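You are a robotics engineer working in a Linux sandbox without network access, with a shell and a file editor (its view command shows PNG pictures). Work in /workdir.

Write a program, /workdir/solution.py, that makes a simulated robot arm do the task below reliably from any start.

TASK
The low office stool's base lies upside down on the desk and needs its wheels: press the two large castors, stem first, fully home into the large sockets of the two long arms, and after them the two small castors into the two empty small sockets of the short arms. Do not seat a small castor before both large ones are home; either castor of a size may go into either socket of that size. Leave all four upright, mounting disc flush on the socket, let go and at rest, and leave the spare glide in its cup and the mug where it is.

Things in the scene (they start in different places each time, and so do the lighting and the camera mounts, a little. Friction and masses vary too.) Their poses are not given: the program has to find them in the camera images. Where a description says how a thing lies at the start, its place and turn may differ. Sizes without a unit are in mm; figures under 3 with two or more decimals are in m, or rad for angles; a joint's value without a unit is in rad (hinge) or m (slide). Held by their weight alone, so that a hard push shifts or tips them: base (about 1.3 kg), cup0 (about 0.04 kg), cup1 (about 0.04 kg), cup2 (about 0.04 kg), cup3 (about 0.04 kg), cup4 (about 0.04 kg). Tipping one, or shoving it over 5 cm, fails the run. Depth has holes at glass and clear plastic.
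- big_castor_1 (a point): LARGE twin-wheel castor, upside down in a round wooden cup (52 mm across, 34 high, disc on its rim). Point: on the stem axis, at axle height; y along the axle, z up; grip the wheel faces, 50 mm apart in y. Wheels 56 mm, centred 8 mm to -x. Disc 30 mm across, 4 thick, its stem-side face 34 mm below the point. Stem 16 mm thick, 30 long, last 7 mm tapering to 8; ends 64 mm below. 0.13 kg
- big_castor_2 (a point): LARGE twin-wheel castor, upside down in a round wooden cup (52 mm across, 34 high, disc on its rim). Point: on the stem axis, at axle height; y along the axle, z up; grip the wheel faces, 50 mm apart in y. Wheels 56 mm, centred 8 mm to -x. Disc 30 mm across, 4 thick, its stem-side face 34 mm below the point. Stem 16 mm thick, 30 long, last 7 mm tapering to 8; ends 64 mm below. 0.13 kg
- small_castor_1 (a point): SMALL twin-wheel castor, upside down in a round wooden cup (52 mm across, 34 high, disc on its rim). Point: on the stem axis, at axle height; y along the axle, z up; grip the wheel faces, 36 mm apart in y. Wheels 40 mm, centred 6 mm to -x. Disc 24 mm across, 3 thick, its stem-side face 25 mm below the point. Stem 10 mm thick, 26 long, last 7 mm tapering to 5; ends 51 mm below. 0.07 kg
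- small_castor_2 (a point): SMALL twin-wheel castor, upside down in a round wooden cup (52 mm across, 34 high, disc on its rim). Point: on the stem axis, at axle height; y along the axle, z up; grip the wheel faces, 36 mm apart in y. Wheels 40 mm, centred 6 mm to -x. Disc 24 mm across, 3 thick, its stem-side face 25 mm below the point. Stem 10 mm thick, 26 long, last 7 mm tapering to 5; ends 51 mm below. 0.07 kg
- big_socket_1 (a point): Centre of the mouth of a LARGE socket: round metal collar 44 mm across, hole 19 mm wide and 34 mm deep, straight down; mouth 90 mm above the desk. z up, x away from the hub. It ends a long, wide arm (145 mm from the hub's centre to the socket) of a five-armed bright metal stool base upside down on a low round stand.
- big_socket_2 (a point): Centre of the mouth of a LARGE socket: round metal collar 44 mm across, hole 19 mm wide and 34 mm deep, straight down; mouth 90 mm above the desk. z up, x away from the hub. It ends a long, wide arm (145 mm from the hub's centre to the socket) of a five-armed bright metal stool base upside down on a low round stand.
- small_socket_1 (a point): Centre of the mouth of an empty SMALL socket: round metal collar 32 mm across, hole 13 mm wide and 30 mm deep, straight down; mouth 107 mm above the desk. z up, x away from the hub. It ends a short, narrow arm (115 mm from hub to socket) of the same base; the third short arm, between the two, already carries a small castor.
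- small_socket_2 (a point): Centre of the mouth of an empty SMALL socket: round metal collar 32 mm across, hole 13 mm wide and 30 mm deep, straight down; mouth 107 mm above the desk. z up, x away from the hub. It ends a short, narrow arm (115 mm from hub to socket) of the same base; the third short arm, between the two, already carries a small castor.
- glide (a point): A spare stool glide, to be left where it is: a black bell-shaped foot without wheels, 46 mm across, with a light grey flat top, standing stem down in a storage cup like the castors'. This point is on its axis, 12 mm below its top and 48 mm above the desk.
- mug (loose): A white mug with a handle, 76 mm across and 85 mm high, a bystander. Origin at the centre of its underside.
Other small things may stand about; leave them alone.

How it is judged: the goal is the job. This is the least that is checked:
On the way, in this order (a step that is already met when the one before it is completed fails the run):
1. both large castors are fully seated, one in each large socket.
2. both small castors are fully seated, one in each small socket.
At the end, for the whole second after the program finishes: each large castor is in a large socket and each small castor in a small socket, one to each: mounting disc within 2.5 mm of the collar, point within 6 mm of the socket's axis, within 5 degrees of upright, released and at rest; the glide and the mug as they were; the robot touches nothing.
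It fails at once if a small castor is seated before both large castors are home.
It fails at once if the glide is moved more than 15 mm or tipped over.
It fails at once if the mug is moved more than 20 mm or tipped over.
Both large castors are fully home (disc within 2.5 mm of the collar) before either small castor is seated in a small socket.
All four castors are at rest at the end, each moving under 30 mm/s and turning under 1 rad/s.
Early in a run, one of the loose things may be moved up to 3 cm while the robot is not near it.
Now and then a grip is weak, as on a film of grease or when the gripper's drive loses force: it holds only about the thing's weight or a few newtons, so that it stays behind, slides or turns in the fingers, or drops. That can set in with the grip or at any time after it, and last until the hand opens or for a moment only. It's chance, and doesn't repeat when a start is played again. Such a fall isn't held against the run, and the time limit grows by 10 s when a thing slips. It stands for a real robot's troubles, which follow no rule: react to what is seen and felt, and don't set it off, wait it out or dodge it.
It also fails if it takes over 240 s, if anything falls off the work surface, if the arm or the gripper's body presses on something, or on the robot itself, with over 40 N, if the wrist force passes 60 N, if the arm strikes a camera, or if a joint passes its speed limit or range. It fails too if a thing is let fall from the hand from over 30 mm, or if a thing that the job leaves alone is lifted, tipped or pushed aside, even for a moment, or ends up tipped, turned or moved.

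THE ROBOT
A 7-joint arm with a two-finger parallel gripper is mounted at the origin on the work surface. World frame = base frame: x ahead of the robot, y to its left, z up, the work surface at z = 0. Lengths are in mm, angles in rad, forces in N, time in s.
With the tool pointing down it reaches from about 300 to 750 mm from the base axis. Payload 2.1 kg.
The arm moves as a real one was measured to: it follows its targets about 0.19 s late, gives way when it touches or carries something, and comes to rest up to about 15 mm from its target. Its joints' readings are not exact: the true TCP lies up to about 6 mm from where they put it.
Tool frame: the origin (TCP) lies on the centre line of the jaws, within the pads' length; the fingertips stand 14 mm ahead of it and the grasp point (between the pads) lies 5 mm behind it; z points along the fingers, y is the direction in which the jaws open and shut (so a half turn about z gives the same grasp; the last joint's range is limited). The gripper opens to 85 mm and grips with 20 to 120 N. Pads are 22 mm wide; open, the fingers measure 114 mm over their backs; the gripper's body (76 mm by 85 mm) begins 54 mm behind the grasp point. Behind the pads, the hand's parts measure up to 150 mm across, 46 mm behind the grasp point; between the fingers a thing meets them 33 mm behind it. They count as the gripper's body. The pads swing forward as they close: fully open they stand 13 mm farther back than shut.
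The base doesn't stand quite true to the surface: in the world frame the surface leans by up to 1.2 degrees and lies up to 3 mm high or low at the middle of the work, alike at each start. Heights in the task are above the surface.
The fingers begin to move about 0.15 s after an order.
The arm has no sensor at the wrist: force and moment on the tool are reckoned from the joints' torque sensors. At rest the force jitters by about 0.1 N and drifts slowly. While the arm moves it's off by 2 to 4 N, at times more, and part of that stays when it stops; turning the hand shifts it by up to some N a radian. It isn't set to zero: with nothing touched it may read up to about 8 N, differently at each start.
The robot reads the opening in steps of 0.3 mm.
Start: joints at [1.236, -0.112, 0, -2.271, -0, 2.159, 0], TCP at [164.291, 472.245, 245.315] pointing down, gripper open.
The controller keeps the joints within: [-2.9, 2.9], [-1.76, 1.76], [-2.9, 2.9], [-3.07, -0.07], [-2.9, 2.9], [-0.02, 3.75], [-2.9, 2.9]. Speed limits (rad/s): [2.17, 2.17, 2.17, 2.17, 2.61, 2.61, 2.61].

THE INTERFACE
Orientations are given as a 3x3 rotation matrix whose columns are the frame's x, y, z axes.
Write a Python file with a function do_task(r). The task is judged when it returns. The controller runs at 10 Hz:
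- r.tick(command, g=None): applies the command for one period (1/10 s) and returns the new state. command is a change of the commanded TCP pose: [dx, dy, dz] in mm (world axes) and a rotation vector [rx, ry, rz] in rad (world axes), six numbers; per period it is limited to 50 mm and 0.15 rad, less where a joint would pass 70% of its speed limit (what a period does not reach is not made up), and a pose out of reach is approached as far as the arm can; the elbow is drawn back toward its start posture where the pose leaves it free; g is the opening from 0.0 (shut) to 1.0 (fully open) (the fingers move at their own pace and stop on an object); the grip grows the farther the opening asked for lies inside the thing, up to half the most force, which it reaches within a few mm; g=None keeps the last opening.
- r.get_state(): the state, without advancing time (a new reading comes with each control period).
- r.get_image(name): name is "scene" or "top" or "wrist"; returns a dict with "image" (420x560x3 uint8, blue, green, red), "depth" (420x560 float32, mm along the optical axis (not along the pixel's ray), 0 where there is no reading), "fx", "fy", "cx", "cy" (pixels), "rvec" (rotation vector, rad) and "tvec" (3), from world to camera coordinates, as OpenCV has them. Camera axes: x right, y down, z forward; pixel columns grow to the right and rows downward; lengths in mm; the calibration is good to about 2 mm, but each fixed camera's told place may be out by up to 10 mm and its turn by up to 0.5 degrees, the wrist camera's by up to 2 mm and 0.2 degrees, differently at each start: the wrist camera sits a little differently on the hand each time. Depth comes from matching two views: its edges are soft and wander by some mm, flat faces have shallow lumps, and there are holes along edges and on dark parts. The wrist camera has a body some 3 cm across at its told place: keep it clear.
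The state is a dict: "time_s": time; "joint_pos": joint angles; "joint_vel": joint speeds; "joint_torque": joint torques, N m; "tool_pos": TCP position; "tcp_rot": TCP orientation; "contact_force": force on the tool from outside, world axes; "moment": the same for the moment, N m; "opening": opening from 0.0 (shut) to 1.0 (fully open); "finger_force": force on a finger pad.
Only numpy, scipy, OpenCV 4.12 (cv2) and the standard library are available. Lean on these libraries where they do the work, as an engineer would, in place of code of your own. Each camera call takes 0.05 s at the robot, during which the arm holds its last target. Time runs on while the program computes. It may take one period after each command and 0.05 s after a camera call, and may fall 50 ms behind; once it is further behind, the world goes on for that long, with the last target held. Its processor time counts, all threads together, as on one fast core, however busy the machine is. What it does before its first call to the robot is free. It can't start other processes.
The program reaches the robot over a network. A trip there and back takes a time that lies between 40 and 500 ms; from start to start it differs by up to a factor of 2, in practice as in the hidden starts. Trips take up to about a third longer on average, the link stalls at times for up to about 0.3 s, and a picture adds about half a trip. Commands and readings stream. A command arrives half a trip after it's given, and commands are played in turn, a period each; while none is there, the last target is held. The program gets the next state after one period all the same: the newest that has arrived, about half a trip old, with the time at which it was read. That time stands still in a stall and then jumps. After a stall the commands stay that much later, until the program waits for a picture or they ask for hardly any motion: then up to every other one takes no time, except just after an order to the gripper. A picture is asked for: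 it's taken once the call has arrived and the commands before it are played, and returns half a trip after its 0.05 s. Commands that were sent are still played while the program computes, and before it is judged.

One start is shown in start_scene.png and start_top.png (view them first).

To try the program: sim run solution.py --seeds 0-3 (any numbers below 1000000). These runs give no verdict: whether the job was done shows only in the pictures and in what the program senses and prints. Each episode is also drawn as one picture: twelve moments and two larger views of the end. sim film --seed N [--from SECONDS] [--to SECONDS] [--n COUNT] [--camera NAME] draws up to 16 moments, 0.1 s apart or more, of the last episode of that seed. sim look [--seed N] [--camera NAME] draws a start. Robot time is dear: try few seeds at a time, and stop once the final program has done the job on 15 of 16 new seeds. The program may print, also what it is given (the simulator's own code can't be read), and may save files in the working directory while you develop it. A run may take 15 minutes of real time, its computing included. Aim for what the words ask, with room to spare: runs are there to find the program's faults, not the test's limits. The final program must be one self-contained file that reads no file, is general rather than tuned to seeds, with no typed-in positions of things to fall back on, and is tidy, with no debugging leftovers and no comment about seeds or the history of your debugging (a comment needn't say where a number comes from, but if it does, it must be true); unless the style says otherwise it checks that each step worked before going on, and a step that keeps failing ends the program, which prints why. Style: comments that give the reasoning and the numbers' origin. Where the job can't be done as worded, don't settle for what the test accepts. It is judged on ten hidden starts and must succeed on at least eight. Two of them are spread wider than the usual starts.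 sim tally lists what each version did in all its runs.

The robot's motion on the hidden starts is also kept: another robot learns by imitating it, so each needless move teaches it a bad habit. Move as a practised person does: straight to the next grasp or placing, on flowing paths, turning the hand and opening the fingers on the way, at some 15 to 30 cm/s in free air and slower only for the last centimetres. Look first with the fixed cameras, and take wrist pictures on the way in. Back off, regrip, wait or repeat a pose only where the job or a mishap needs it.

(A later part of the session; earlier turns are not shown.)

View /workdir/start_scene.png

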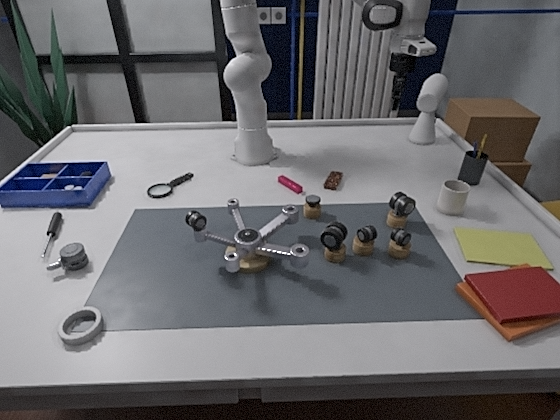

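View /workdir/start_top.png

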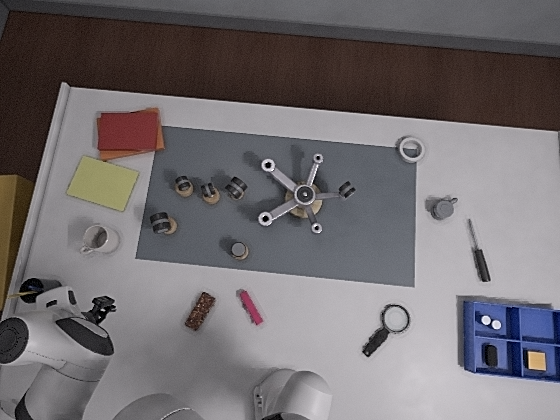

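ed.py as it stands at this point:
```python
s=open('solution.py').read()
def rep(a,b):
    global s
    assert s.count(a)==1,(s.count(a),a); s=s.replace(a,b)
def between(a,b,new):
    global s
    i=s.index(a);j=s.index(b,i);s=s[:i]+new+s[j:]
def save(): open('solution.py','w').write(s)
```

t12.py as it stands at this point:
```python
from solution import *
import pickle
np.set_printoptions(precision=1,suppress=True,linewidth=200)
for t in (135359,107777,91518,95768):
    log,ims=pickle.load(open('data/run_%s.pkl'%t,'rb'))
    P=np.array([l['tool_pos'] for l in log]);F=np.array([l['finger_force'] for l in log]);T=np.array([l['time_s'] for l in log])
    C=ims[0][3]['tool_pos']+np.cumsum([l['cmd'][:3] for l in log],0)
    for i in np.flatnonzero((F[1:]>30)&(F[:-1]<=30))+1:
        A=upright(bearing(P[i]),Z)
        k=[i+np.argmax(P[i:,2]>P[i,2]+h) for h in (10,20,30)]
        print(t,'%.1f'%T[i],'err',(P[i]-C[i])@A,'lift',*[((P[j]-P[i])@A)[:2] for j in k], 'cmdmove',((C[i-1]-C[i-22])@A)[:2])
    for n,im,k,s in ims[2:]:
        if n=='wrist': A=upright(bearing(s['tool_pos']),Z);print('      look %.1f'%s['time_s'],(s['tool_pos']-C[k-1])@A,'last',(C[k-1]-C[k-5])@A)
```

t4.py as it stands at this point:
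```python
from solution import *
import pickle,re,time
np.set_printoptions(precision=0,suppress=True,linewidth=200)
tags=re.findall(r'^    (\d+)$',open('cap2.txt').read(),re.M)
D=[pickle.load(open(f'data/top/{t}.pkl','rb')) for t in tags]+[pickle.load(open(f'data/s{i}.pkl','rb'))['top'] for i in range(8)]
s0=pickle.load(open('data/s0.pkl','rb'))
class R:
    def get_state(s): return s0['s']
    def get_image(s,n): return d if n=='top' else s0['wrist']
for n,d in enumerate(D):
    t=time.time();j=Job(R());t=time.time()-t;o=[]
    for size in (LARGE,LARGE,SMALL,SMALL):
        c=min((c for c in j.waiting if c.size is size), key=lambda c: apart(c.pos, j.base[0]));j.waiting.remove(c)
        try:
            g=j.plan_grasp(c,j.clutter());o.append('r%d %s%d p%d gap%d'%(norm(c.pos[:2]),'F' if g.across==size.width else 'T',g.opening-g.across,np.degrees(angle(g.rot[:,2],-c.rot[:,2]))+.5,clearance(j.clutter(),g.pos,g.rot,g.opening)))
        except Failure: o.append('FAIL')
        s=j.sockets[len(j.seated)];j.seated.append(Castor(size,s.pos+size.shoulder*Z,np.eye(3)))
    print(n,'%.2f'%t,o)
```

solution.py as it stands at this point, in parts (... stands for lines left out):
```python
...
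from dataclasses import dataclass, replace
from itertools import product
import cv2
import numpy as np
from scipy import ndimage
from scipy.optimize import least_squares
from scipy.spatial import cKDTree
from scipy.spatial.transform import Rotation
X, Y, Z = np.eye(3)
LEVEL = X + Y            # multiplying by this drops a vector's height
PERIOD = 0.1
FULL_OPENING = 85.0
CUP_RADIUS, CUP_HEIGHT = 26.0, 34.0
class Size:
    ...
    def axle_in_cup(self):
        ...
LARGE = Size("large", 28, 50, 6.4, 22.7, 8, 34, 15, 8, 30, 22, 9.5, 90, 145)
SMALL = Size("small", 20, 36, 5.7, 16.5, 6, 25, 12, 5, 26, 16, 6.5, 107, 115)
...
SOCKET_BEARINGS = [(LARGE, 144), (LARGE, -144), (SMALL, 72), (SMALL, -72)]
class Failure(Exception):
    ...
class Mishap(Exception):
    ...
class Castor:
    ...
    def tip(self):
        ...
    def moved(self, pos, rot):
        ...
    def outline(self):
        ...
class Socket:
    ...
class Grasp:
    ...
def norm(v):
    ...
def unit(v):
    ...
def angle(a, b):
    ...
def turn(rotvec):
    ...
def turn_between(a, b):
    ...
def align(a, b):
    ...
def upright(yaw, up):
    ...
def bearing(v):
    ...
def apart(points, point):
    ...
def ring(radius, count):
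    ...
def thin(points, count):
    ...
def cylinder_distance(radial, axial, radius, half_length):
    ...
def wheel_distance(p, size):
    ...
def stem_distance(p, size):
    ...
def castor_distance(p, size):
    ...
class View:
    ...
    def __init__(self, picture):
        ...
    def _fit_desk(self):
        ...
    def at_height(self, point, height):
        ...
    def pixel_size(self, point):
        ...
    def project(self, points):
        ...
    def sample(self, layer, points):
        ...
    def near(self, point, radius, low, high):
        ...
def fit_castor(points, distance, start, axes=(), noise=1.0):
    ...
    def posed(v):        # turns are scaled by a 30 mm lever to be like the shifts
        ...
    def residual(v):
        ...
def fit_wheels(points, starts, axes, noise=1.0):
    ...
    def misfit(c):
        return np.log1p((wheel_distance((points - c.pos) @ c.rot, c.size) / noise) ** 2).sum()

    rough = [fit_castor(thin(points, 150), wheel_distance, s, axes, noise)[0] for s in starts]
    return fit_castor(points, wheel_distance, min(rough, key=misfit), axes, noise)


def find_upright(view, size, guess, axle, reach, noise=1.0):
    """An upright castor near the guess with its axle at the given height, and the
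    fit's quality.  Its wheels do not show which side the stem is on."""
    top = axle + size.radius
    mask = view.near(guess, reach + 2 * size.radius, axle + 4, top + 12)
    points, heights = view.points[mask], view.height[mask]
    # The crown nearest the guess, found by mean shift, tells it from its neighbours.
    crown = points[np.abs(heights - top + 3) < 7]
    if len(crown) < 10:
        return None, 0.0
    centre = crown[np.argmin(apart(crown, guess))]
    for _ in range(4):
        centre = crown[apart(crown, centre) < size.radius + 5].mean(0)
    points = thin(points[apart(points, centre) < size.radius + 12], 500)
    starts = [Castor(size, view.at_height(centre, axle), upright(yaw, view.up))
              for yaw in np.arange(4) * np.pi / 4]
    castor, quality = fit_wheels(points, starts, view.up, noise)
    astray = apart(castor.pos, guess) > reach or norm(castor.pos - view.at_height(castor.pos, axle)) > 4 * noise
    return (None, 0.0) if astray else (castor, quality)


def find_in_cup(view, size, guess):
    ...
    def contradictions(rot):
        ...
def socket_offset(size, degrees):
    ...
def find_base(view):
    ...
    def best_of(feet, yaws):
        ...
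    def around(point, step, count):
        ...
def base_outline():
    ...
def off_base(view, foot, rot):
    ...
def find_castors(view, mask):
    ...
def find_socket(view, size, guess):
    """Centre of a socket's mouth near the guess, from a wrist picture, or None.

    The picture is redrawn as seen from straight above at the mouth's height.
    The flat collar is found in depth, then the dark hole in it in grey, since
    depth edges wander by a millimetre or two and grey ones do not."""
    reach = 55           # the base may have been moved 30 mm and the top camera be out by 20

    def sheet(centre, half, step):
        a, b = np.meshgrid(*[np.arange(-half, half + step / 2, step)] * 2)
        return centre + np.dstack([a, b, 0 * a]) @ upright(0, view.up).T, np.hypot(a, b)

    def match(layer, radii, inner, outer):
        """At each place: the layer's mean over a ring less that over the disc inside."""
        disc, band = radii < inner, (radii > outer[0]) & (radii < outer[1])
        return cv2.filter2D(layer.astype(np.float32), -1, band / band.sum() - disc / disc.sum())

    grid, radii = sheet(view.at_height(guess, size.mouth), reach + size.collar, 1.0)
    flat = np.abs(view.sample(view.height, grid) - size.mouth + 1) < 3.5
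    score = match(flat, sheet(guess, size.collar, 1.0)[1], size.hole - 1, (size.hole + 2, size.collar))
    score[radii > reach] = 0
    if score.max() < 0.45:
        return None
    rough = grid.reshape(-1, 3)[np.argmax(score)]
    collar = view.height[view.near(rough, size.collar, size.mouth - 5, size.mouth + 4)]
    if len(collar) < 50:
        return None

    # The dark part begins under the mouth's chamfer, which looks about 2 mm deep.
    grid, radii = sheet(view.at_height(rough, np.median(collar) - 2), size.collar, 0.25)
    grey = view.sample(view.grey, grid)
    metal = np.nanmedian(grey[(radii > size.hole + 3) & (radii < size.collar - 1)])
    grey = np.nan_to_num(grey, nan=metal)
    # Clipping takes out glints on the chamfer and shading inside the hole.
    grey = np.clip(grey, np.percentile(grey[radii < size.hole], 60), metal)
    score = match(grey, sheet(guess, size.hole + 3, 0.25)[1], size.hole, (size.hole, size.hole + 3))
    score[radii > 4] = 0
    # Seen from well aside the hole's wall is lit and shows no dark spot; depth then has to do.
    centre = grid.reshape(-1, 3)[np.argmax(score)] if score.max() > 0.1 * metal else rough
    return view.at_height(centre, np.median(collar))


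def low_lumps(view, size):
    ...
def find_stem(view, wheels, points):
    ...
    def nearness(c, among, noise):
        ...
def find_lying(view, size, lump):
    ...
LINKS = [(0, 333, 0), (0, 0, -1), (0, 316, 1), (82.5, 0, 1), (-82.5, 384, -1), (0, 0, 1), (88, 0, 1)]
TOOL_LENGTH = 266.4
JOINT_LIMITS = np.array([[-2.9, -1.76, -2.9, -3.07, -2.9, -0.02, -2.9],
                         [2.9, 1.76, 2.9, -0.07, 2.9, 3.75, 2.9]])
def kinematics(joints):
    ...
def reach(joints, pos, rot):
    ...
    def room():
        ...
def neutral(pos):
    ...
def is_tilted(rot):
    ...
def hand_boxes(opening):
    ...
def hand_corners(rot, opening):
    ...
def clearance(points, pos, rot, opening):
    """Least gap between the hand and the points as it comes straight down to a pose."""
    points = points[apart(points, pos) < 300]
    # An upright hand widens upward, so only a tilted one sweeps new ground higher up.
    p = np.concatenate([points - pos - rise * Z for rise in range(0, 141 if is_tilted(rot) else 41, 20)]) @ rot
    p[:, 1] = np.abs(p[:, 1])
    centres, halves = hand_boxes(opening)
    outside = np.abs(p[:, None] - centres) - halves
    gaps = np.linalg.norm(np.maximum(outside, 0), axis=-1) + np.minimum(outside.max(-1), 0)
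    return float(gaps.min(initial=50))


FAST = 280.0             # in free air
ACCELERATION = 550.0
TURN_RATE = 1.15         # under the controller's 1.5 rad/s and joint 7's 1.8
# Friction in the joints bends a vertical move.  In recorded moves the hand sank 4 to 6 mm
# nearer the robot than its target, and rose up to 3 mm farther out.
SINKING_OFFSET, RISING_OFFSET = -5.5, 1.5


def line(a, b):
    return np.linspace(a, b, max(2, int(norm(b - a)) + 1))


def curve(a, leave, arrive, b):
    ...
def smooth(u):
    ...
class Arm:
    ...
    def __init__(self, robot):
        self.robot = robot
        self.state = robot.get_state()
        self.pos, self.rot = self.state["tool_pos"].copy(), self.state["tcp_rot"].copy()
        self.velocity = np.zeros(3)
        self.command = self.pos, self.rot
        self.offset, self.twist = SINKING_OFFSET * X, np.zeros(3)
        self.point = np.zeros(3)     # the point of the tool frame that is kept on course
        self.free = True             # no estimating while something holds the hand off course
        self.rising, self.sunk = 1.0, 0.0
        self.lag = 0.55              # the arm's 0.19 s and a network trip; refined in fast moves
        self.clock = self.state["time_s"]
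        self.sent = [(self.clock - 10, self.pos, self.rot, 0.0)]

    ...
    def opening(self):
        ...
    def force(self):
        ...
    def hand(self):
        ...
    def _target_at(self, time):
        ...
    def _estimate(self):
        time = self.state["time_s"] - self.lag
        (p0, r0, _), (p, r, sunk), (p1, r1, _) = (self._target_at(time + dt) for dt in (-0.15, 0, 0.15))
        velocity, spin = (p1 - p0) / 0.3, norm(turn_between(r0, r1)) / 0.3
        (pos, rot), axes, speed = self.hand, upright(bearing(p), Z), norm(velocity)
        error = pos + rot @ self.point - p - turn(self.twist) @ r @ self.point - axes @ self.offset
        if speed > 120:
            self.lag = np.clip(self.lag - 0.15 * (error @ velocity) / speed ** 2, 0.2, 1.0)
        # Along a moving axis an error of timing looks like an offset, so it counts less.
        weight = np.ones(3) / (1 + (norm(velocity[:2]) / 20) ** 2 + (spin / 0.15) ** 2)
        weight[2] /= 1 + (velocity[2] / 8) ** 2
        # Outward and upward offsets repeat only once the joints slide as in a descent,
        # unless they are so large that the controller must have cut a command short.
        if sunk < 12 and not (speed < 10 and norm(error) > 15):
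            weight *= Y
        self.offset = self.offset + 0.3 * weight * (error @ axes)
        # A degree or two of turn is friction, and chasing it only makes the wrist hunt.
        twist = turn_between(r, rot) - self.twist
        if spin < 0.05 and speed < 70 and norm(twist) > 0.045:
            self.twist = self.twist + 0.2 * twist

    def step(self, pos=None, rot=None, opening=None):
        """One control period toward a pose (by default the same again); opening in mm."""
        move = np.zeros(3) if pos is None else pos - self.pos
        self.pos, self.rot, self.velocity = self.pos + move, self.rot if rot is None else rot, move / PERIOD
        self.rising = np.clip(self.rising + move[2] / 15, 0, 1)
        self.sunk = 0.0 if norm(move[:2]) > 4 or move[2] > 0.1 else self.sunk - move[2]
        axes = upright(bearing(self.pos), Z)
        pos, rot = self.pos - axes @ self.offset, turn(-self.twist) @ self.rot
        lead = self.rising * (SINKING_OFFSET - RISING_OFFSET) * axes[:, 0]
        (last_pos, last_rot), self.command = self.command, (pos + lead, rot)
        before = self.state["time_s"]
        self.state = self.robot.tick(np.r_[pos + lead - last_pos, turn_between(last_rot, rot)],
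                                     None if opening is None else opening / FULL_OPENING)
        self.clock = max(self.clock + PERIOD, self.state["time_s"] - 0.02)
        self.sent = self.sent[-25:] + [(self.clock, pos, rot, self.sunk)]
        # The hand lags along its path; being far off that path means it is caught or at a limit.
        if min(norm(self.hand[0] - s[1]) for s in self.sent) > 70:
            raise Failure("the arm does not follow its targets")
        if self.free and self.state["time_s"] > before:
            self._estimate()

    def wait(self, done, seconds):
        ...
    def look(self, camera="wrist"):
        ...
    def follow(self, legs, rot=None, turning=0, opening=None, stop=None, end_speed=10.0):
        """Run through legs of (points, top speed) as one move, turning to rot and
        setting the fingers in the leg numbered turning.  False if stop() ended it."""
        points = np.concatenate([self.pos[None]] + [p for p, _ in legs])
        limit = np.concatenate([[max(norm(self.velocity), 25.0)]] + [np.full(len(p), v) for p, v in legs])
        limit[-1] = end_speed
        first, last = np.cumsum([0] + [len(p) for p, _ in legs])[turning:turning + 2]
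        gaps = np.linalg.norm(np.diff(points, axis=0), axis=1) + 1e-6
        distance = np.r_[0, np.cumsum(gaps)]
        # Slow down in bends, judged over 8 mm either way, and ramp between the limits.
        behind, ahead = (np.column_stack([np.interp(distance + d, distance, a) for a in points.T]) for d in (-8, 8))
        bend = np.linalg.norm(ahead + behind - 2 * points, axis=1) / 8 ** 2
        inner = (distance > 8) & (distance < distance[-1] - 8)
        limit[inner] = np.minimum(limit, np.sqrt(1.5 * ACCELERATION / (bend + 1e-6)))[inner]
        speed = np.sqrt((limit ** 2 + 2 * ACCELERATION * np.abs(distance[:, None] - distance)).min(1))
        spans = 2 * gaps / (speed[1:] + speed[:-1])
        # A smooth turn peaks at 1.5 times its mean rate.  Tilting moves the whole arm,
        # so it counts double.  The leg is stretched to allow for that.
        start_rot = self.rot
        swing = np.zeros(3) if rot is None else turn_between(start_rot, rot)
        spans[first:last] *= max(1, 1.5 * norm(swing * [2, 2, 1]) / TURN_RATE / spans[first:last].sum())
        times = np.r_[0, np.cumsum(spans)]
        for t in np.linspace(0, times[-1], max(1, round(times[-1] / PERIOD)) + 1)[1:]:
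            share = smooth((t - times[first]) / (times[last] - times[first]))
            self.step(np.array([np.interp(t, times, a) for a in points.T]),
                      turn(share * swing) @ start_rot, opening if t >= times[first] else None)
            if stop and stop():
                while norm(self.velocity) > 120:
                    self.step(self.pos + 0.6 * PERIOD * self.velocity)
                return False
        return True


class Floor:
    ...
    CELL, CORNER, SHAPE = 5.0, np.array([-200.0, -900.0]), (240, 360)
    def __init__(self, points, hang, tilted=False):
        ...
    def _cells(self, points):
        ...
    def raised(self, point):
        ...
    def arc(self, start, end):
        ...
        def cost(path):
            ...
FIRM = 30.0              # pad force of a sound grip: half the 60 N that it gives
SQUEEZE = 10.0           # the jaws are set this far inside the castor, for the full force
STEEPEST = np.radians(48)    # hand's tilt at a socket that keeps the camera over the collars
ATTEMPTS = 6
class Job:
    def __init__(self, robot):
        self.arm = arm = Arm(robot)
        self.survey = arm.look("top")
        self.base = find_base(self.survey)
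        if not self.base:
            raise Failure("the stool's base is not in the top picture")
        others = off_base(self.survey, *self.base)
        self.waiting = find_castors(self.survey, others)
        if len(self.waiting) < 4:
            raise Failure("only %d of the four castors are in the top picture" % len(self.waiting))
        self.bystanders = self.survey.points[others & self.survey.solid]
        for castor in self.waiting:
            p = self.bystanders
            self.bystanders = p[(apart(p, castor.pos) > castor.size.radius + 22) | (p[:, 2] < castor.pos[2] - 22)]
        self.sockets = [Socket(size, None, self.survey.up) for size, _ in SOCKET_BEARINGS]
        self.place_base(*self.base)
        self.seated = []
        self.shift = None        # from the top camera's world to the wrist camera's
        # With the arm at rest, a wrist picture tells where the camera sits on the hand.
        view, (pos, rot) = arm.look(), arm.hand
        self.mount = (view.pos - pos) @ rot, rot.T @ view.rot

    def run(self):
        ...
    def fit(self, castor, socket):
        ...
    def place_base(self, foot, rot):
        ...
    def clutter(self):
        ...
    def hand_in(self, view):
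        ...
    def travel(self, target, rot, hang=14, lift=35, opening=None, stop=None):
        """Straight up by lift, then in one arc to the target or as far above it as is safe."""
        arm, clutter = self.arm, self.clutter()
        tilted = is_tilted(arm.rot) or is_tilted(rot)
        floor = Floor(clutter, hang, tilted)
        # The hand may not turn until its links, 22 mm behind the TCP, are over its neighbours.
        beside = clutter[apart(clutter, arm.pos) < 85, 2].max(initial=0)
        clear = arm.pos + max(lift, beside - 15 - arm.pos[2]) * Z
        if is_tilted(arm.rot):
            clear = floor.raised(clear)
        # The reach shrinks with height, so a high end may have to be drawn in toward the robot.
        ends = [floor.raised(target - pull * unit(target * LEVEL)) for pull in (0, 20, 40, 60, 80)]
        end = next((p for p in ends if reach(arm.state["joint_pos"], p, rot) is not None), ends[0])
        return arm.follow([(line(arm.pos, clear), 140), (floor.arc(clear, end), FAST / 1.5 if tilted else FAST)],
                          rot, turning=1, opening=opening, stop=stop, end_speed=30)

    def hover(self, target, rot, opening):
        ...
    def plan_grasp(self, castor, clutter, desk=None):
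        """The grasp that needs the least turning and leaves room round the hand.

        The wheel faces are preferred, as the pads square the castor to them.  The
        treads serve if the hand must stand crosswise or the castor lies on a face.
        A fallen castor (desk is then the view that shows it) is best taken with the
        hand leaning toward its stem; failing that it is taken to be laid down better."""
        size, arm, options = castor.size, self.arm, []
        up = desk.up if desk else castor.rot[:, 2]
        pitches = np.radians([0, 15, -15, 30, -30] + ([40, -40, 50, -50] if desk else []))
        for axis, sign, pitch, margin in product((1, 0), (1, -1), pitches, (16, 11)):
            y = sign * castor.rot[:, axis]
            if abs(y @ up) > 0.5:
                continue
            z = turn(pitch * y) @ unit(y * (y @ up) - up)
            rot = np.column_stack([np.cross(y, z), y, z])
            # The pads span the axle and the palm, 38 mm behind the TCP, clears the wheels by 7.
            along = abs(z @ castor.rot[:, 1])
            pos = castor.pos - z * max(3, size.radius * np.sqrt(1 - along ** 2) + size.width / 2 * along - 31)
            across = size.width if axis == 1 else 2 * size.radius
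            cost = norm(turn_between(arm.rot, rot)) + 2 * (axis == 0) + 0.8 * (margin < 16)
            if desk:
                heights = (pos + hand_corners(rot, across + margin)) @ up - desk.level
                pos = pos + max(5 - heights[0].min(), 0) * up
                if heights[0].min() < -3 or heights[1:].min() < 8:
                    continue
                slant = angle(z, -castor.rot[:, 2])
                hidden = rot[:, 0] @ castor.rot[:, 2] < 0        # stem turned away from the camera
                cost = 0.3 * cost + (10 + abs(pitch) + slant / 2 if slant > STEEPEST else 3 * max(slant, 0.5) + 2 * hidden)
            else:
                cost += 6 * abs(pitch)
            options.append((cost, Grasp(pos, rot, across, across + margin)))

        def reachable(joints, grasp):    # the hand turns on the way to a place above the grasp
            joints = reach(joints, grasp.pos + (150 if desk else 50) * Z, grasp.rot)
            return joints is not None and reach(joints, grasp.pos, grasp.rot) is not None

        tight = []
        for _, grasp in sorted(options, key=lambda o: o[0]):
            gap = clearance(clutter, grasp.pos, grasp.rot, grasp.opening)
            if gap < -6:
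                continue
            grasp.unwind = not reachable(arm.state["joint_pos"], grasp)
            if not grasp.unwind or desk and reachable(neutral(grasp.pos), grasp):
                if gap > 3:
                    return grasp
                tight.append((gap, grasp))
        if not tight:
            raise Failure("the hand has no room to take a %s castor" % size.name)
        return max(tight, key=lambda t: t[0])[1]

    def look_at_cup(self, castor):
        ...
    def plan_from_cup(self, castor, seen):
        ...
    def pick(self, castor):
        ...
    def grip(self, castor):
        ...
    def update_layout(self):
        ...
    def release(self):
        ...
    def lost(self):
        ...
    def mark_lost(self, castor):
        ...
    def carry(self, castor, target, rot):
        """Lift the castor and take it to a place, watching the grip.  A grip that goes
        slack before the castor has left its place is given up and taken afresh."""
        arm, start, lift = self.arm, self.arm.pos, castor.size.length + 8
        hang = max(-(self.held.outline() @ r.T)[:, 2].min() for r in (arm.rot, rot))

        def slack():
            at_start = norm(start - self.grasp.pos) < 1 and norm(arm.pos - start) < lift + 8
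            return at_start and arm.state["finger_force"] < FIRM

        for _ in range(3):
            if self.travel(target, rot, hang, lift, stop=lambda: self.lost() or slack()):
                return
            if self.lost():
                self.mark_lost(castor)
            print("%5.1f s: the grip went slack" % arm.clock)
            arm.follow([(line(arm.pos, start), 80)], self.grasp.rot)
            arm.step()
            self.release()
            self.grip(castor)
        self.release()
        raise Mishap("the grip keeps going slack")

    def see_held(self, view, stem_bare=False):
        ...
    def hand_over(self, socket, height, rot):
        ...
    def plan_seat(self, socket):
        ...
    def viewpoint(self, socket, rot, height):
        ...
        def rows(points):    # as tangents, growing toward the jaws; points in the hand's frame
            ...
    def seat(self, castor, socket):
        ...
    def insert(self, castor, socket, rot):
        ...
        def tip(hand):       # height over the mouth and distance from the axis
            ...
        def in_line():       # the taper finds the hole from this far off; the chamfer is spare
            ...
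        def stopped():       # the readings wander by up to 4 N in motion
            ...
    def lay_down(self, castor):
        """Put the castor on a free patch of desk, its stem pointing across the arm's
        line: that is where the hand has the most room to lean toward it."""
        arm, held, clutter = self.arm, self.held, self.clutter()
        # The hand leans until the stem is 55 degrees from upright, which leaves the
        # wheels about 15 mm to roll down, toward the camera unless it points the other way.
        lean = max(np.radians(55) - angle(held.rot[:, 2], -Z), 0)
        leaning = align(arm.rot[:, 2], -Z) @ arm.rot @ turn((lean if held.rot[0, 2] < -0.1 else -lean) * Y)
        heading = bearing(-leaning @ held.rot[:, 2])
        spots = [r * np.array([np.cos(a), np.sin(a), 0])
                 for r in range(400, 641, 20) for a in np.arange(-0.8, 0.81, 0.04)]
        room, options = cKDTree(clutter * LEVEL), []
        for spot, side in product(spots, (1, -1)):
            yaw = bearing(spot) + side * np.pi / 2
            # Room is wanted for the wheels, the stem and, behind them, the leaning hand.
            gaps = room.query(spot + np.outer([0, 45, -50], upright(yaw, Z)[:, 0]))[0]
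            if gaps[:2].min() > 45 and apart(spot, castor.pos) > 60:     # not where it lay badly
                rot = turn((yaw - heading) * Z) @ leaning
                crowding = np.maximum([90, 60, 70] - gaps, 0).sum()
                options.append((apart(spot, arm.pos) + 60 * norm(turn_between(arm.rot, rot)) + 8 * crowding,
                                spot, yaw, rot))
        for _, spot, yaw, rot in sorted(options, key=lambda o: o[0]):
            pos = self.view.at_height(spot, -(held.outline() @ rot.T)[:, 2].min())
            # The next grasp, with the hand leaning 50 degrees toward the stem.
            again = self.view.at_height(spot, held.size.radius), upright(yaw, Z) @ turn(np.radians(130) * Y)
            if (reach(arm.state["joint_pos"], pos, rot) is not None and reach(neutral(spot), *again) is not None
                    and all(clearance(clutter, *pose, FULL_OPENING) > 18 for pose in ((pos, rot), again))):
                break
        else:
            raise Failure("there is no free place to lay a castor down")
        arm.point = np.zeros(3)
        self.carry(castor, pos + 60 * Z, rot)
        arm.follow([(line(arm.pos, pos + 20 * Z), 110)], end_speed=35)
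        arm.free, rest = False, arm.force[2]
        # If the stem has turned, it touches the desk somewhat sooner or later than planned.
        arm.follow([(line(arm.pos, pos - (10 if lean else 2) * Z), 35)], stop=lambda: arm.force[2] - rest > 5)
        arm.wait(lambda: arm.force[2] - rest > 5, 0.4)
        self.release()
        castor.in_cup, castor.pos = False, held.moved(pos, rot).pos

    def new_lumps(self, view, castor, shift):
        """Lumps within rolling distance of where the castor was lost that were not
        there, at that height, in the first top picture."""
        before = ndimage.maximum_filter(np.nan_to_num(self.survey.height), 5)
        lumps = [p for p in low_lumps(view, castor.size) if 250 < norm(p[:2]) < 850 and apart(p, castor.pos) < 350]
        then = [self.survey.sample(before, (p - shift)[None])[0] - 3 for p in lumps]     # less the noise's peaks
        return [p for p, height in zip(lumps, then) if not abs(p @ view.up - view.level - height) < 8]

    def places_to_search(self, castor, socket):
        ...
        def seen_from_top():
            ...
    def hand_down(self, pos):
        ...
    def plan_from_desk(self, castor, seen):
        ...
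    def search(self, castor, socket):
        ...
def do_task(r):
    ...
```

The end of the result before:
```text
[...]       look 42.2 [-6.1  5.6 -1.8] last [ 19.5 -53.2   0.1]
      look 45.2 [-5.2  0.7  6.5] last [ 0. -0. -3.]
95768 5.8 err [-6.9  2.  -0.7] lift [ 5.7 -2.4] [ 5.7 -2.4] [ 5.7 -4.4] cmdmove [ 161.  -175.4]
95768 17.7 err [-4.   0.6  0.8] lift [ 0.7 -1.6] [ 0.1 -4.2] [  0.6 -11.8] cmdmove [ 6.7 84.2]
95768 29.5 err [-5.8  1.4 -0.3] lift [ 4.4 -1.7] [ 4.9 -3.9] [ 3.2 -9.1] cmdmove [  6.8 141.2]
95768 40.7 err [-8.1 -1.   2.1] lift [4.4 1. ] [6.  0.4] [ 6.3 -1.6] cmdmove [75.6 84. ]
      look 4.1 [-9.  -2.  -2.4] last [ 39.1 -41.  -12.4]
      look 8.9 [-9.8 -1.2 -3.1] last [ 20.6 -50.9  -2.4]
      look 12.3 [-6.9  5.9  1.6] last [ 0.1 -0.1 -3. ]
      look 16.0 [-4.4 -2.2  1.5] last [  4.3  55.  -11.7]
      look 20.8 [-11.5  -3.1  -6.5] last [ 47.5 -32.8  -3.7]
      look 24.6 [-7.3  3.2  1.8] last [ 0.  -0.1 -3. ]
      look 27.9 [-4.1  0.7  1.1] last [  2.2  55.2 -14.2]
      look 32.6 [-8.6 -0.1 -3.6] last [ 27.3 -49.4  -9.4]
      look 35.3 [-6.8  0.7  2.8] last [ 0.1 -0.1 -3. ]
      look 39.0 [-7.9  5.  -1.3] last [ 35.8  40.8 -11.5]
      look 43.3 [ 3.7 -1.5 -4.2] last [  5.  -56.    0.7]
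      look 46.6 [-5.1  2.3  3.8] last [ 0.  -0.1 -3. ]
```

```bash
cd /workdir && cp solution.py bak2.py && cat > e9.py <<'E'
from ed import *
rep('''# Friction in the joints bends a vertical move.  In recorded moves the hand sank 4 to 6 mm
# nearer the robot than its target, and rose up to 3 mm farther out.
SINKING_OFFSET, RISING_OFFSET = -5.5, 1.5
''','''# Friction in the joints bends a vertical move.  In recorded moves the hand sank 4 to 8 mm
# nearer the robot than its target, rose about 5 mm farther out, and ended a sideways
# swing about 1.5 mm short.
SINKING_OFFSET, RISING_OFFSET, SWING_OFFSET = -5.5, 5.0, -1.5
''')
rep('''        self.rising, self.sunk = 1.0, 0.0
''','''        self.rising, self.swinging = 1.0, 0.0    # which way the joints last slid
        self.sunk = 0.0              # length of the present straight descent
''')
rep('''        axes = upright(bearing(self.pos), Z)
        pos, rot = self.pos - axes''','''        axes = upright(bearing(self.pos), Z)
        self.swinging = np.clip(self.swinging + move @ axes[:, 1] / 3, -1, 1)
        pos, rot = self.pos - axes''')
rep('''        lead = self.rising * (SINKING_OFFSET - RISING_OFFSET) * axes[:, 0]
''','''        lead = -axes @ [self.rising * (RISING_OFFSET - SINKING_OFFSET), self.swinging * SWING_OFFSET, 0]
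''')
rep('''        # Outward and upward offsets repeat only once the joints slide as in a descent,
        # unless they are so large that the controller must have cut a command short.
        if sunk < 12 and not (speed < 10 and norm(error) > 15):
            weight *= Y
        self.offset = self.offset + 0.3 * weight * (error @ axes)
''','''        # Offsets repeat only once the joints slide as in a descent, unless they are
        # so large that the controller must have cut a command short.
        if sunk > 12 or speed < 10 and norm(error) > 18:
            self.offset = self.offset + 0.3 * weight * (error @ axes)
''')
rep('''arm.pos, castor.size.length + 8''','''arm.pos, castor.size.length + 16''')
rep('''norm(arm.pos - start) < lift + 8''','''norm(arm.pos - start) < lift + 1''')
save()
E
python e9.py; cat solution.py rec.py > dev.py; sim run dev.py --seeds 200,202,203 | grep -v "held\|base moved"; python t12.py | grep -v look; sim tally | tail -2
```

```text
seed 200: ran (55.53 s, 0.33 s of it while the program computed)
  peaks (forces smoothed over 0.04 s; joint_speed as a share of its limit): {'wrist_N': 5.82, 'joint_speed': 0.62}
  printed:
       6.4 grip [-2.8  0.   3.3] 50 66 tilt 1 slant 1
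       12.9 insert True at30 [-0.7 -2.8] at15 [-0.8 -2.6] at0 [-0.7 -1.8] end [ -2.1   0.5 -22.7] waits 0 lag 0.68 off [-9.1 -0.5  0.1]
     13.5 s: a large castor is home
       19.0 grip [ 0.9 -0.   1.7] 50 66 tilt 1 slant 0
       26.2 insert True at30 [-6.7 -2.6] at15 [-4.1 -1.3] at0 [-2.9  2.5] end [ -1.3   2.8 -16.6] waits 5 lag 0.78 off [-8.5 -0.7 -0.6]
     27.0 s: a large castor is home
       32.1 grip [ 0.3 -0.   3.3] 36 52 tilt 1 slant 1
       39.4 insert True at30 [-1.1 -3.2] at15 [-1.3 -3.3] at0 [-0.4  0.1] end [ -0.5   0.2 -15.4] waits 8 lag 0.80 off [-7.6 -1.   0.1]
     40.1 s: a small castor is home
       45.6 grip [-1.4  0.   0.2] 36 52 tilt 1 slant 0
       52.0 insert True at30 [-0.1 -1.8] at15 [ 0.1 -1.7] at0 [ 0.5 -1.4] end [  0.2   0.  -11.1] waits 0 lag 0.66 off [-7.7 -0.2 -0.8]
     52.6 s: a small castor is home
    tag 135359
seed 202: ran (49.79 s, 0.36 s of it while the program computed)
  peaks (forces smoothed over 0.04 s; joint_speed as a share of its limit): {'wrist_N': 13.39, 'joint_speed': 0.56}
  printed:
       6.0 grip [-0.6 -0.   2.9] 50 66 tilt 1 slant 1
       11.6 insert True at30 [-4.3 -1.3] at15 [-1.6  0.1] at0 [-0.   2.3] end [  0.2   1.5 -27.7] waits 2 lag 0.49 off [-10.3   0.8  -0.1]
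     12.1 s: a large castor is home
       17.2 grip [ 0.5 -0.   3. ] 50 66 tilt 1 slant 1
     17.6 s: the grip went slack
       25.0 insert True at30 [ 1.2 -0.8] at15 [ 0.6 -1.3] at0 [ 0.2 -1.2] end [ -0.9  -0.4 -27.4] waits 0 lag 0.50 off [-6.3  2.1  2.4]
     25.5 s: a large castor is home
       29.3 grip [ 1.5 -0.   1.5] 36 52 tilt 1 slant 1
       35.4 insert True at30 [0.4 0.9] at15 [0.3 1.3] at0 [-0.   1.4] end [ -0.1   1.  -23.7] waits 0 lag 0.49 off [-6.3  1.   1.1]
     35.9 s: a small castor is home
       40.9 grip [-0.4  0.   1.7] 36 52 tilt 1 slant 1
       46.7 insert True at30 [-0.8 -0.4] at15 [-0.7 -0.3] at0 [-0.5 -0.3] end [ -0.5  -0.3 -22.1] waits 0 lag 0.49 off [-5.8  1.5  0.4]
     47.2 s: a small castor is home
    tag 91518
seed 203: ran (49.07 s, 0.36 s of it while the program computed)
  peaks (forces smoothed over 0.04 s; joint_speed as a share of its limit): {'wrist_N': 6.1, 'joint_speed': 0.48}
  printed:
       6.1 grip [-1.8  0.   2.3] 50 66 tilt 1 slant 1
       11.9 insert True at30 [-1.5  0.4] at15 [-0.2  2.3] at0 [0.4 2.2] end [ -0.9   2.  -26.2] waits 0 lag 0.47 off [-9.5  1.1 -0.9]
     12.4 s: a large castor is home
       17.4 grip [ 1.3 -0.   2.9] 50 66 tilt 1 slant 1
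       23.8 insert True at30 [-6.6  0. ] at15 [-3.8  0.1] at0 [-3.   0.3] end [ -1.2   1.  -27.4] waits 2 lag 0.63 off [-8.9  2.4  0.1]
     24.4 s: a large castor is home
       28.9 grip [ 0.4 -0.   1.9] 36 52 tilt 1 slant 1
       34.9 insert True at30 [-2.  -2.4] at15 [-1.3 -1.7] at0 [ 0.1 -0.5] end [ -0.8   0.2 -22.9] waits 2 lag 0.47 off [-7.9  0.   0.1]
     35.4 s: a small castor is home
       40.1 grip [-0.2 -0.   2.7] 36 52 tilt 1 slant 1
       46.0 insert True at30 [ 3.  -0.9] at15 [ 2.1 -0.5] at0 [0.5 0.5] end [ -0.    0.7 -17.3] waits 2 lag 0.58 off [-6.6 -0.5  0.4]
     46.5 s: a small castor is home
    tag 95768
seed 200 drawn, picture: /workdir/pics/film_75_200.png
seed 202 drawn, picture: /workdir/pics/film_75_202.png
seed 203 drawn, picture: /workdir/pics/film_75_203.png
3 run
135359 6.0 err [-8.4  0.3  0.3] lift [2.9 0.8] [2.4 0.2] [2.4 0.2] cmdmove [ 105.4 -187. ]
135359 19.0 err [-3.6 -0.8 -0.3] lift [0.2 1.1] [0.6 0.1] [0.6 0.1] cmdmove [30.6 46.3]
135359 32.0 err [-5.5  1.   0.8] lift [ 1.7 -1.7] [ 1.9 -3.2] [-0.6 -8.7] cmdmove [ 5.8 31.9]
135359 45.6 err [-6.7 -0.9 -1. ] lift [3.2 0.1] [ 5.4 -0.5] [ 4.9 -4.3] cmdmove [62.7 51.1]
107777 5.7 err [-4.9 -0.5  0.4] lift [4.  1.8] [4.  1.8] [ 3.7 -0.1] cmdmove [ 137.3 -181.8]
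107777 16.2 err [-4.5 -0.2  0.3] lift [3.8 0.4] [5.4 0.5] [ 4.1 -0.9] cmdmove [26.5 99.9]
107777 25.4 err [-6.6  0.5 -0.4] lift [ 6.1 -0.2] [ 6.1 -0.2] [ 6.2 -5. ] cmdmove [ 90.9 100.4]
107777 37.0 err [-4.2  0.2 -0.1] lift [ 4.6 -1.1] [ 4.6 -1.1] [ 2.2 -4.2] cmdmove [ 67.6 117.8]
91518 5.7 err [-5.1  2.1 -0.1] lift [ 1.4 -1.4] [ 1.4 -1.4] [ 1.5 -3. ] cmdmove [ 125.4 -148. ]
91518 17.2 err [-8.2 -0.   0.8] lift [4.7 0.2] [6.5 0.4] [ 5.2 -1.5] cmdmove [25.1 71.2]
91518 18.0 err [-4.5  0.6 10. ] lift [1.8 0.2] [-2.  -7.3] [-2.  -7.3] cmdmove [4.8 2.5]
91518 19.4 err [-7.1  1.1  2.7] lift [ 3.3 -0.2] [ 3.8 -1.7] [ 3.8 -1.7] cmdmove [ 0.3 -1. ]
91518 29.3 err [-6.1  0.2  0.7] lift [ 2.7 -1.6] [ 2.6 -4. ] [ 2.6 -4. ] cmdmove [ 18.8 107.9]
91518 40.9 err [-5.   0.3  0.2] lift [ 2.7 -1.3] [ 2.7 -1.3] [ 2.3 -3.5] cmdmove [ 47.4 131.5]
95768 5.8 err [-7.1  2.2 -0.6] lift [ 2.9 -1.2] [ 4.6 -1.7] [ 4.8 -2.9] cmdmove [ 160.9 -174.3]
95768 17.4 err [-4.   0.8  0.2] lift [-1.9 -2.1] [-1.9 -2.6] [-2.6 -7.6] cmdmove [ 3.8 54.5]
95768 28.9 err [-5.4  1.3 -0.2] lift [ 1.7 -2.4] [ 1.7 -2.4] [ 0.3 -8.8] cmdmove [  6.  138.5]
95768 40.2 err [-8.3 -1.1  1. ] lift [4.5 1. ] [5.8 0.5] [ 5.4 -3.2] cmdmove [ 94.3 103.5]
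version 16, dev.py: 3 runs, on seeds 200,202-203; peak wrist force 13 N, highest fall 0 mm, largest shift of a thing to be left alone 6 mm
The program as it stands hasn't run.
```

```bash
cd /workdir && cat > e10.py <<'E'
from ed import *
between('''        self.survey = arm.look("top")''','''        self.bystanders = self.survey.points''','''        for _ in range(3):       # a fresh picture has fresh noise and holes
            self.survey = arm.look("top")
            self.base = find_base(self.survey)
            if self.base:
                others = off_base(self.survey, *self.base)
                self.waiting = find_castors(self.survey, others)
                if len(self.waiting) == 4:
                    break
        else:
            raise Failure("the top camera does not show the base and four castors")
''')
rep('''        self.shift = None        # from the top camera's world to the wrist camera's
''','''        self.shift = None        # from the top camera's world to the wrist camera's
        # Of the castor being worked on: its place in its cup, the last picture taken
        # for it, the grasp, and its pose in the hand's frame.
        self.cup = self.view = self.grasp = self.held = None
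        self.stem_seen = False
''')
save()
E
python e10.py; python -m pyflakes solution.py; awk 'length>110{print FILENAME":"NR": "length}' solution.py; grep -n -i "seed\|debug\|todo" solution.py; sed -n 615,720p solution.py
```

```text
solution.py:298: 112
solution.py:602: 111
solution.py:741: 116
solution.py:824: 114
solution.py:842: 111
solution.py:896: 113
solution.py:934: 123
solution.py:993: 111
solution.py:1238: 112
solution.py:1257: 115
solution.py:1258: 113
# swing about 1.5 mm short.
SINKING_OFFSET, RISING_OFFSET, SWING_OFFSET = -5.5, 5.0, -1.5


def line(a, b):
    return np.linspace(a, b, max(2, int(norm(b - a)) + 1))


def curve(a, leave, arrive, b):
    """Cubic Bezier from a to b; leave and arrive are its handles at either end."""
    t = np.linspace(0, 1, 120)[:, None]
    return ((1 - t) ** 3 * a + 3 * (1 - t) ** 2 * t * (a + leave)
            + 3 * (1 - t) * t ** 2 * (b + arrive) + t ** 3 * b)


def smooth(u):
    u = np.clip(u, 0, 1)
    return u * u * (3 - 2 * u)


class Arm:
    """Streams a planned pose, less the arm's estimated offset from its targets.

    That offset is the reading less the target sent one lag earlier; comparing
    with the old target keeps the loop stable despite the network's delay.  It is
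    kept in axes that turn with the arm (outward, sideways, up)."""

    def __init__(self, robot):
        self.robot = robot
        self.state = robot.get_state()
        self.pos, self.rot = self.state["tool_pos"].copy(), self.state["tcp_rot"].copy()
        self.velocity = np.zeros(3)
        self.command = self.pos, self.rot
        self.offset, self.twist = SINKING_OFFSET * X, np.zeros(3)
        self.point = np.zeros(3)     # the point of the tool frame that is kept on course
        self.free = True             # no estimating while something holds the hand off course
        self.rising, self.swinging = 1.0, 0.0    # which way the joints last slid
        self.sunk = 0.0              # length of the present straight descent
        self.lag = 0.55              # the arm's 0.19 s and a network trip; refined in fast moves
        self.clock = self.state["time_s"]
        self.sent = [(self.clock - 10, self.pos, self.rot, 0.0)]

    @property
    def opening(self):
        return self.state["opening"] * FULL_OPENING

    @property
    def force(self):
        return self.state["contact_force"]

    @property
    def hand(self):
        return self.state["tool_pos"], self.state["tcp_rot"]

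    def _target_at(self, time):
        i = np.clip(np.searchsorted([s[0] for s in self.sent], time), 1, len(self.sent) - 1)
        (_, p0, r0, sunk), (t1, p1, r1, _) = self.sent[i - 1], self.sent[i]
        u = np.clip(1 - (t1 - time) / PERIOD, 0, 1)
        return p0 + u * (p1 - p0), turn(u * turn_between(r0, r1)) @ r0, sunk

    def _estimate(self):
        time = self.state["time_s"] - self.lag
        (p0, r0, _), (p, r, sunk), (p1, r1, _) = (self._target_at(time + dt) for dt in (-0.15, 0, 0.15))
        velocity, spin = (p1 - p0) / 0.3, norm(turn_between(r0, r1)) / 0.3
        (pos, rot), axes, speed = self.hand, upright(bearing(p), Z), norm(velocity)
        error = pos + rot @ self.point - p - turn(self.twist) @ r @ self.point - axes @ self.offset
        if speed > 120:
            self.lag = np.clip(self.lag - 0.15 * (error @ velocity) / speed ** 2, 0.2, 1.0)
        # Along a moving axis an error of timing looks like an offset, so it counts less.
        weight = np.ones(3) / (1 + (norm(velocity[:2]) / 20) ** 2 + (spin / 0.15) ** 2)
        weight[2] /= 1 + (velocity[2] / 8) ** 2
        # Offsets repeat only once the joints slide as in a descent, unless they are
        # so large that the controller must have cut a command short.
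        if sunk > 12 or speed < 10 and norm(error) > 18:
            self.offset = self.offset + 0.3 * weight * (error @ axes)
        # A degree or two of turn is friction, and chasing it only makes the wrist hunt.
        twist = turn_between(r, rot) - self.twist
        if spin < 0.05 and speed < 70 and norm(twist) > 0.045:
            self.twist = self.twist + 0.2 * twist

    def step(self, pos=None, rot=None, opening=None):
        """One control period toward a pose (by default the same again); opening in mm."""
        move = np.zeros(3) if pos is None else pos - self.pos
        self.pos, self.rot, self.velocity = self.pos + move, self.rot if rot is None else rot, move / PERIOD
        self.rising = np.clip(self.rising + move[2] / 15, 0, 1)
        self.sunk = 0.0 if norm(move[:2]) > 4 or move[2] > 0.1 else self.sunk - move[2]
        axes = upright(bearing(self.pos), Z)
        self.swinging = np.clip(self.swinging + move @ axes[:, 1] / 3, -1, 1)
        pos, rot = self.pos - axes @ self.offset, turn(-self.twist) @ self.rot
        lead = -axes @ [self.rising * (RISING_OFFSET - SINKING_OFFSET), self.swinging * SWING_OFFSET, 0]
        (last_pos, last_rot), self.command = self.command, (pos + lead, rot)
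        before = self.state["time_s"]
        self.state = self.robot.tick(np.r_[pos + lead - last_pos, turn_between(last_rot, rot)],
                                     None if opening is None else opening / FULL_OPENING)
        self.clock = max(self.clock + PERIOD, self.state["time_s"] - 0.02)
        self.sent = self.sent[-25:] + [(self.clock, pos, rot, self.sunk)]
        # The hand lags along its path; being far off that path means it is caught or at a limit.
        if min(norm(self.hand[0] - s[1]) for s in self.sent) > 70:
            raise Failure("the arm does not follow its targets")
        if self.free and self.state["time_s"] > before:
            self._estimate()

    def wait(self, done, seconds):
        """Hold the pose until done() or the time is up; says which."""
        for _ in range(round(seconds / PERIOD)):
            if done():
```

```bash
cd /workdir && cat > e11.py <<'E'
from ed import *
rep('self.sent[-25:]','self.sent[-40:]')
rep('''    astray = apart(castor.pos, guess) > reach or norm(castor.pos - view.at_height(castor.pos, axle)) > 4 * noise
    return (None, 0.0) if astray else (castor, quality)''','''    if apart(castor.pos, guess) > radius or norm(castor.pos - view.at_height(castor.pos, axle)) > 4 * noise:
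        return None, 0.0
    return castor, quality''')
rep('def find_upright(view, size, guess, axle, reach, noise=1.0):','def find_upright(view, size, guess, axle, radius, noise=1.0):')
rep('''    """An upright castor near the guess with its axle at the given height, and the
    fit's quality.  Its wheels do not show which side the stem is on."""''','''    """An upright castor within a radius of the guess with its axle at the given height,
    and the fit's quality.  Its wheels do not show which side the stem is on."""''')
rep('view.near(guess, reach + 2 * size.radius','view.near(guess, radius + 2 * size.radius')
rep('    reach = 55           # the base','    leeway = 55          # the base')
rep('reach + size.collar, 1.0)','leeway + size.collar, 1.0)')
rep('score[radii > reach]','score[radii > leeway]')
rep('''    p = np.concatenate([points - pos - rise * Z for rise in range(0, 141 if is_tilted(rot) else 41, 20)]) @ rot
''','''    rises = range(0, 141 if is_tilted(rot) else 41, 20)
    p = np.concatenate([points - pos - rise * Z for rise in rises]) @ rot
''')
rep('''        behind, ahead = (np.column_stack([np.interp(distance + d, distance, a) for a in points.T]) for d in (-8, 8))
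''','''        behind, ahead = (np.column_stack([np.interp(distance + d, distance, a) for a in points.T])
                         for d in (-8, 8))
''')
rep('''            p = self.bystanders
            self.bystanders = p[(apart(p, castor.pos) > castor.size.radius + 22) | (p[:, 2] < castor.pos[2] - 22)]
''','''            beside = apart(self.bystanders, castor.pos) > castor.size.radius + 22
            self.bystanders = self.bystanders[beside | (self.bystanders[:, 2] < castor.pos[2] - 22)]
''')
rep('''        return arm.follow([(line(arm.pos, clear), 140), (floor.arc(clear, end), FAST / 1.5 if tilted else FAST)],
                          rot, turning''','''        speed = FAST / 1.5 if tilted else FAST
        return arm.follow([(line(arm.pos, clear), 140), (floor.arc(clear, end), speed)],
                          rot, turning''')
rep('''                cost = 0.3 * cost + (10 + abs(pitch) + slant / 2 if slant > STEEPEST else 3 * max(slant, 0.5) + 2 * hidden)
''','''                cost *= 0.3
                if slant > STEEPEST:     # it cannot be seated from this grasp
                    cost += 10 + abs(pitch) + slant / 2
                else:
                    cost += 3 * max(slant, 0.5) + 2 * hidden
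''')
rep('''            again = self.view.at_height(spot, held.size.radius), upright(yaw, Z) @ turn(np.radians(130) * Y)
            if (reach(arm.state["joint_pos"], pos, rot) is not None and reach(neutral(spot), *again) is not None
''','''            again = self.view.at_height(spot, held.size.radius), upright(yaw, Z) @ turn(np.radians(130) * Y)
            if (reach(arm.state["joint_pos"], pos, rot) is not None
                    and reach(neutral(spot), *again) is not None
''')
rep('''        lumps = [p for p in low_lumps(view, castor.size) if 250 < norm(p[:2]) < 850 and apart(p, castor.pos) < 350]
        then = [self.survey.sample(before, (p - shift)[None])[0] - 3 for p in lumps]     # less the noise's peaks
''','''        lumps = [p for p in low_lumps(view, castor.size)
                 if 250 < norm(p[:2]) < 850 and apart(p, castor.pos) < 350]
        # Taking the highest neighbour picks up the noise's peaks, hence the 3 mm less.
        then = [self.survey.sample(before, (p - shift)[None])[0] - 3 for p in lumps]
''')
save()
E
python e11.py; python -m pyflakes solution.py; python t4.py | grep -c FAIL; sim run solution.py --seeds 300-303
```

```text
0
seed 300: ran (50.58 s, 0.39 s of it while the program computed)
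  peaks (forces smoothed over 0.04 s; joint_speed as a share of its limit): {'wrist_N': 6.65, 'joint_speed': 0.57}
  printed:
     12.7 s: a large castor is home
     24.5 s: a large castor is home
     28.8 s: the grip went slack
     37.7 s: a small castor is home
     48.2 s: a small castor is home
seed 301: ran (54.65 s, 0.28 s of it while the program computed)
  peaks (forces smoothed over 0.04 s; joint_speed as a share of its limit): {'wrist_N': 8.66, 'joint_speed': 0.58}
  printed:
     14.1 s: a large castor is home
     26.2 s: a large castor is home
     39.3 s: a small castor is home
     52.2 s: a small castor is home
seed 302: ran (48.55 s, 0.35 s of it while the program computed)
  peaks (forces smoothed over 0.04 s; joint_speed as a share of its limit): {'wrist_N': 7.68, 'joint_speed': 0.27}
  printed:
     12.7 s: a large castor is home
     23.5 s: a large castor is home
     35.2 s: a small castor is home
     46.2 s: a small castor is home
seed 303: ran (49.61 s, 0.32 s of it while the program computed)
  peaks (forces smoothed over 0.04 s; joint_speed as a share of its limit): {'wrist_N': 6.26, 'joint_speed': 0.63}
  printed:
      6.6 s: the grip is weak
     14.0 s: a large castor is home
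     25.2 s: a large castor is home
     35.3 s: a small castor is home
     40.0 s: the grip went slack
     47.3 s: a small castor is home
seed 300 drawn, picture: /workdir/pics/film_79_300.png
seed 301 drawn, picture: /workdir/pics/film_79_301.png
seed 302 drawn, picture: /workdir/pics/film_79_302.png
seed 303 drawn, picture: /workdir/pics/film_79_303.png
4 run
```

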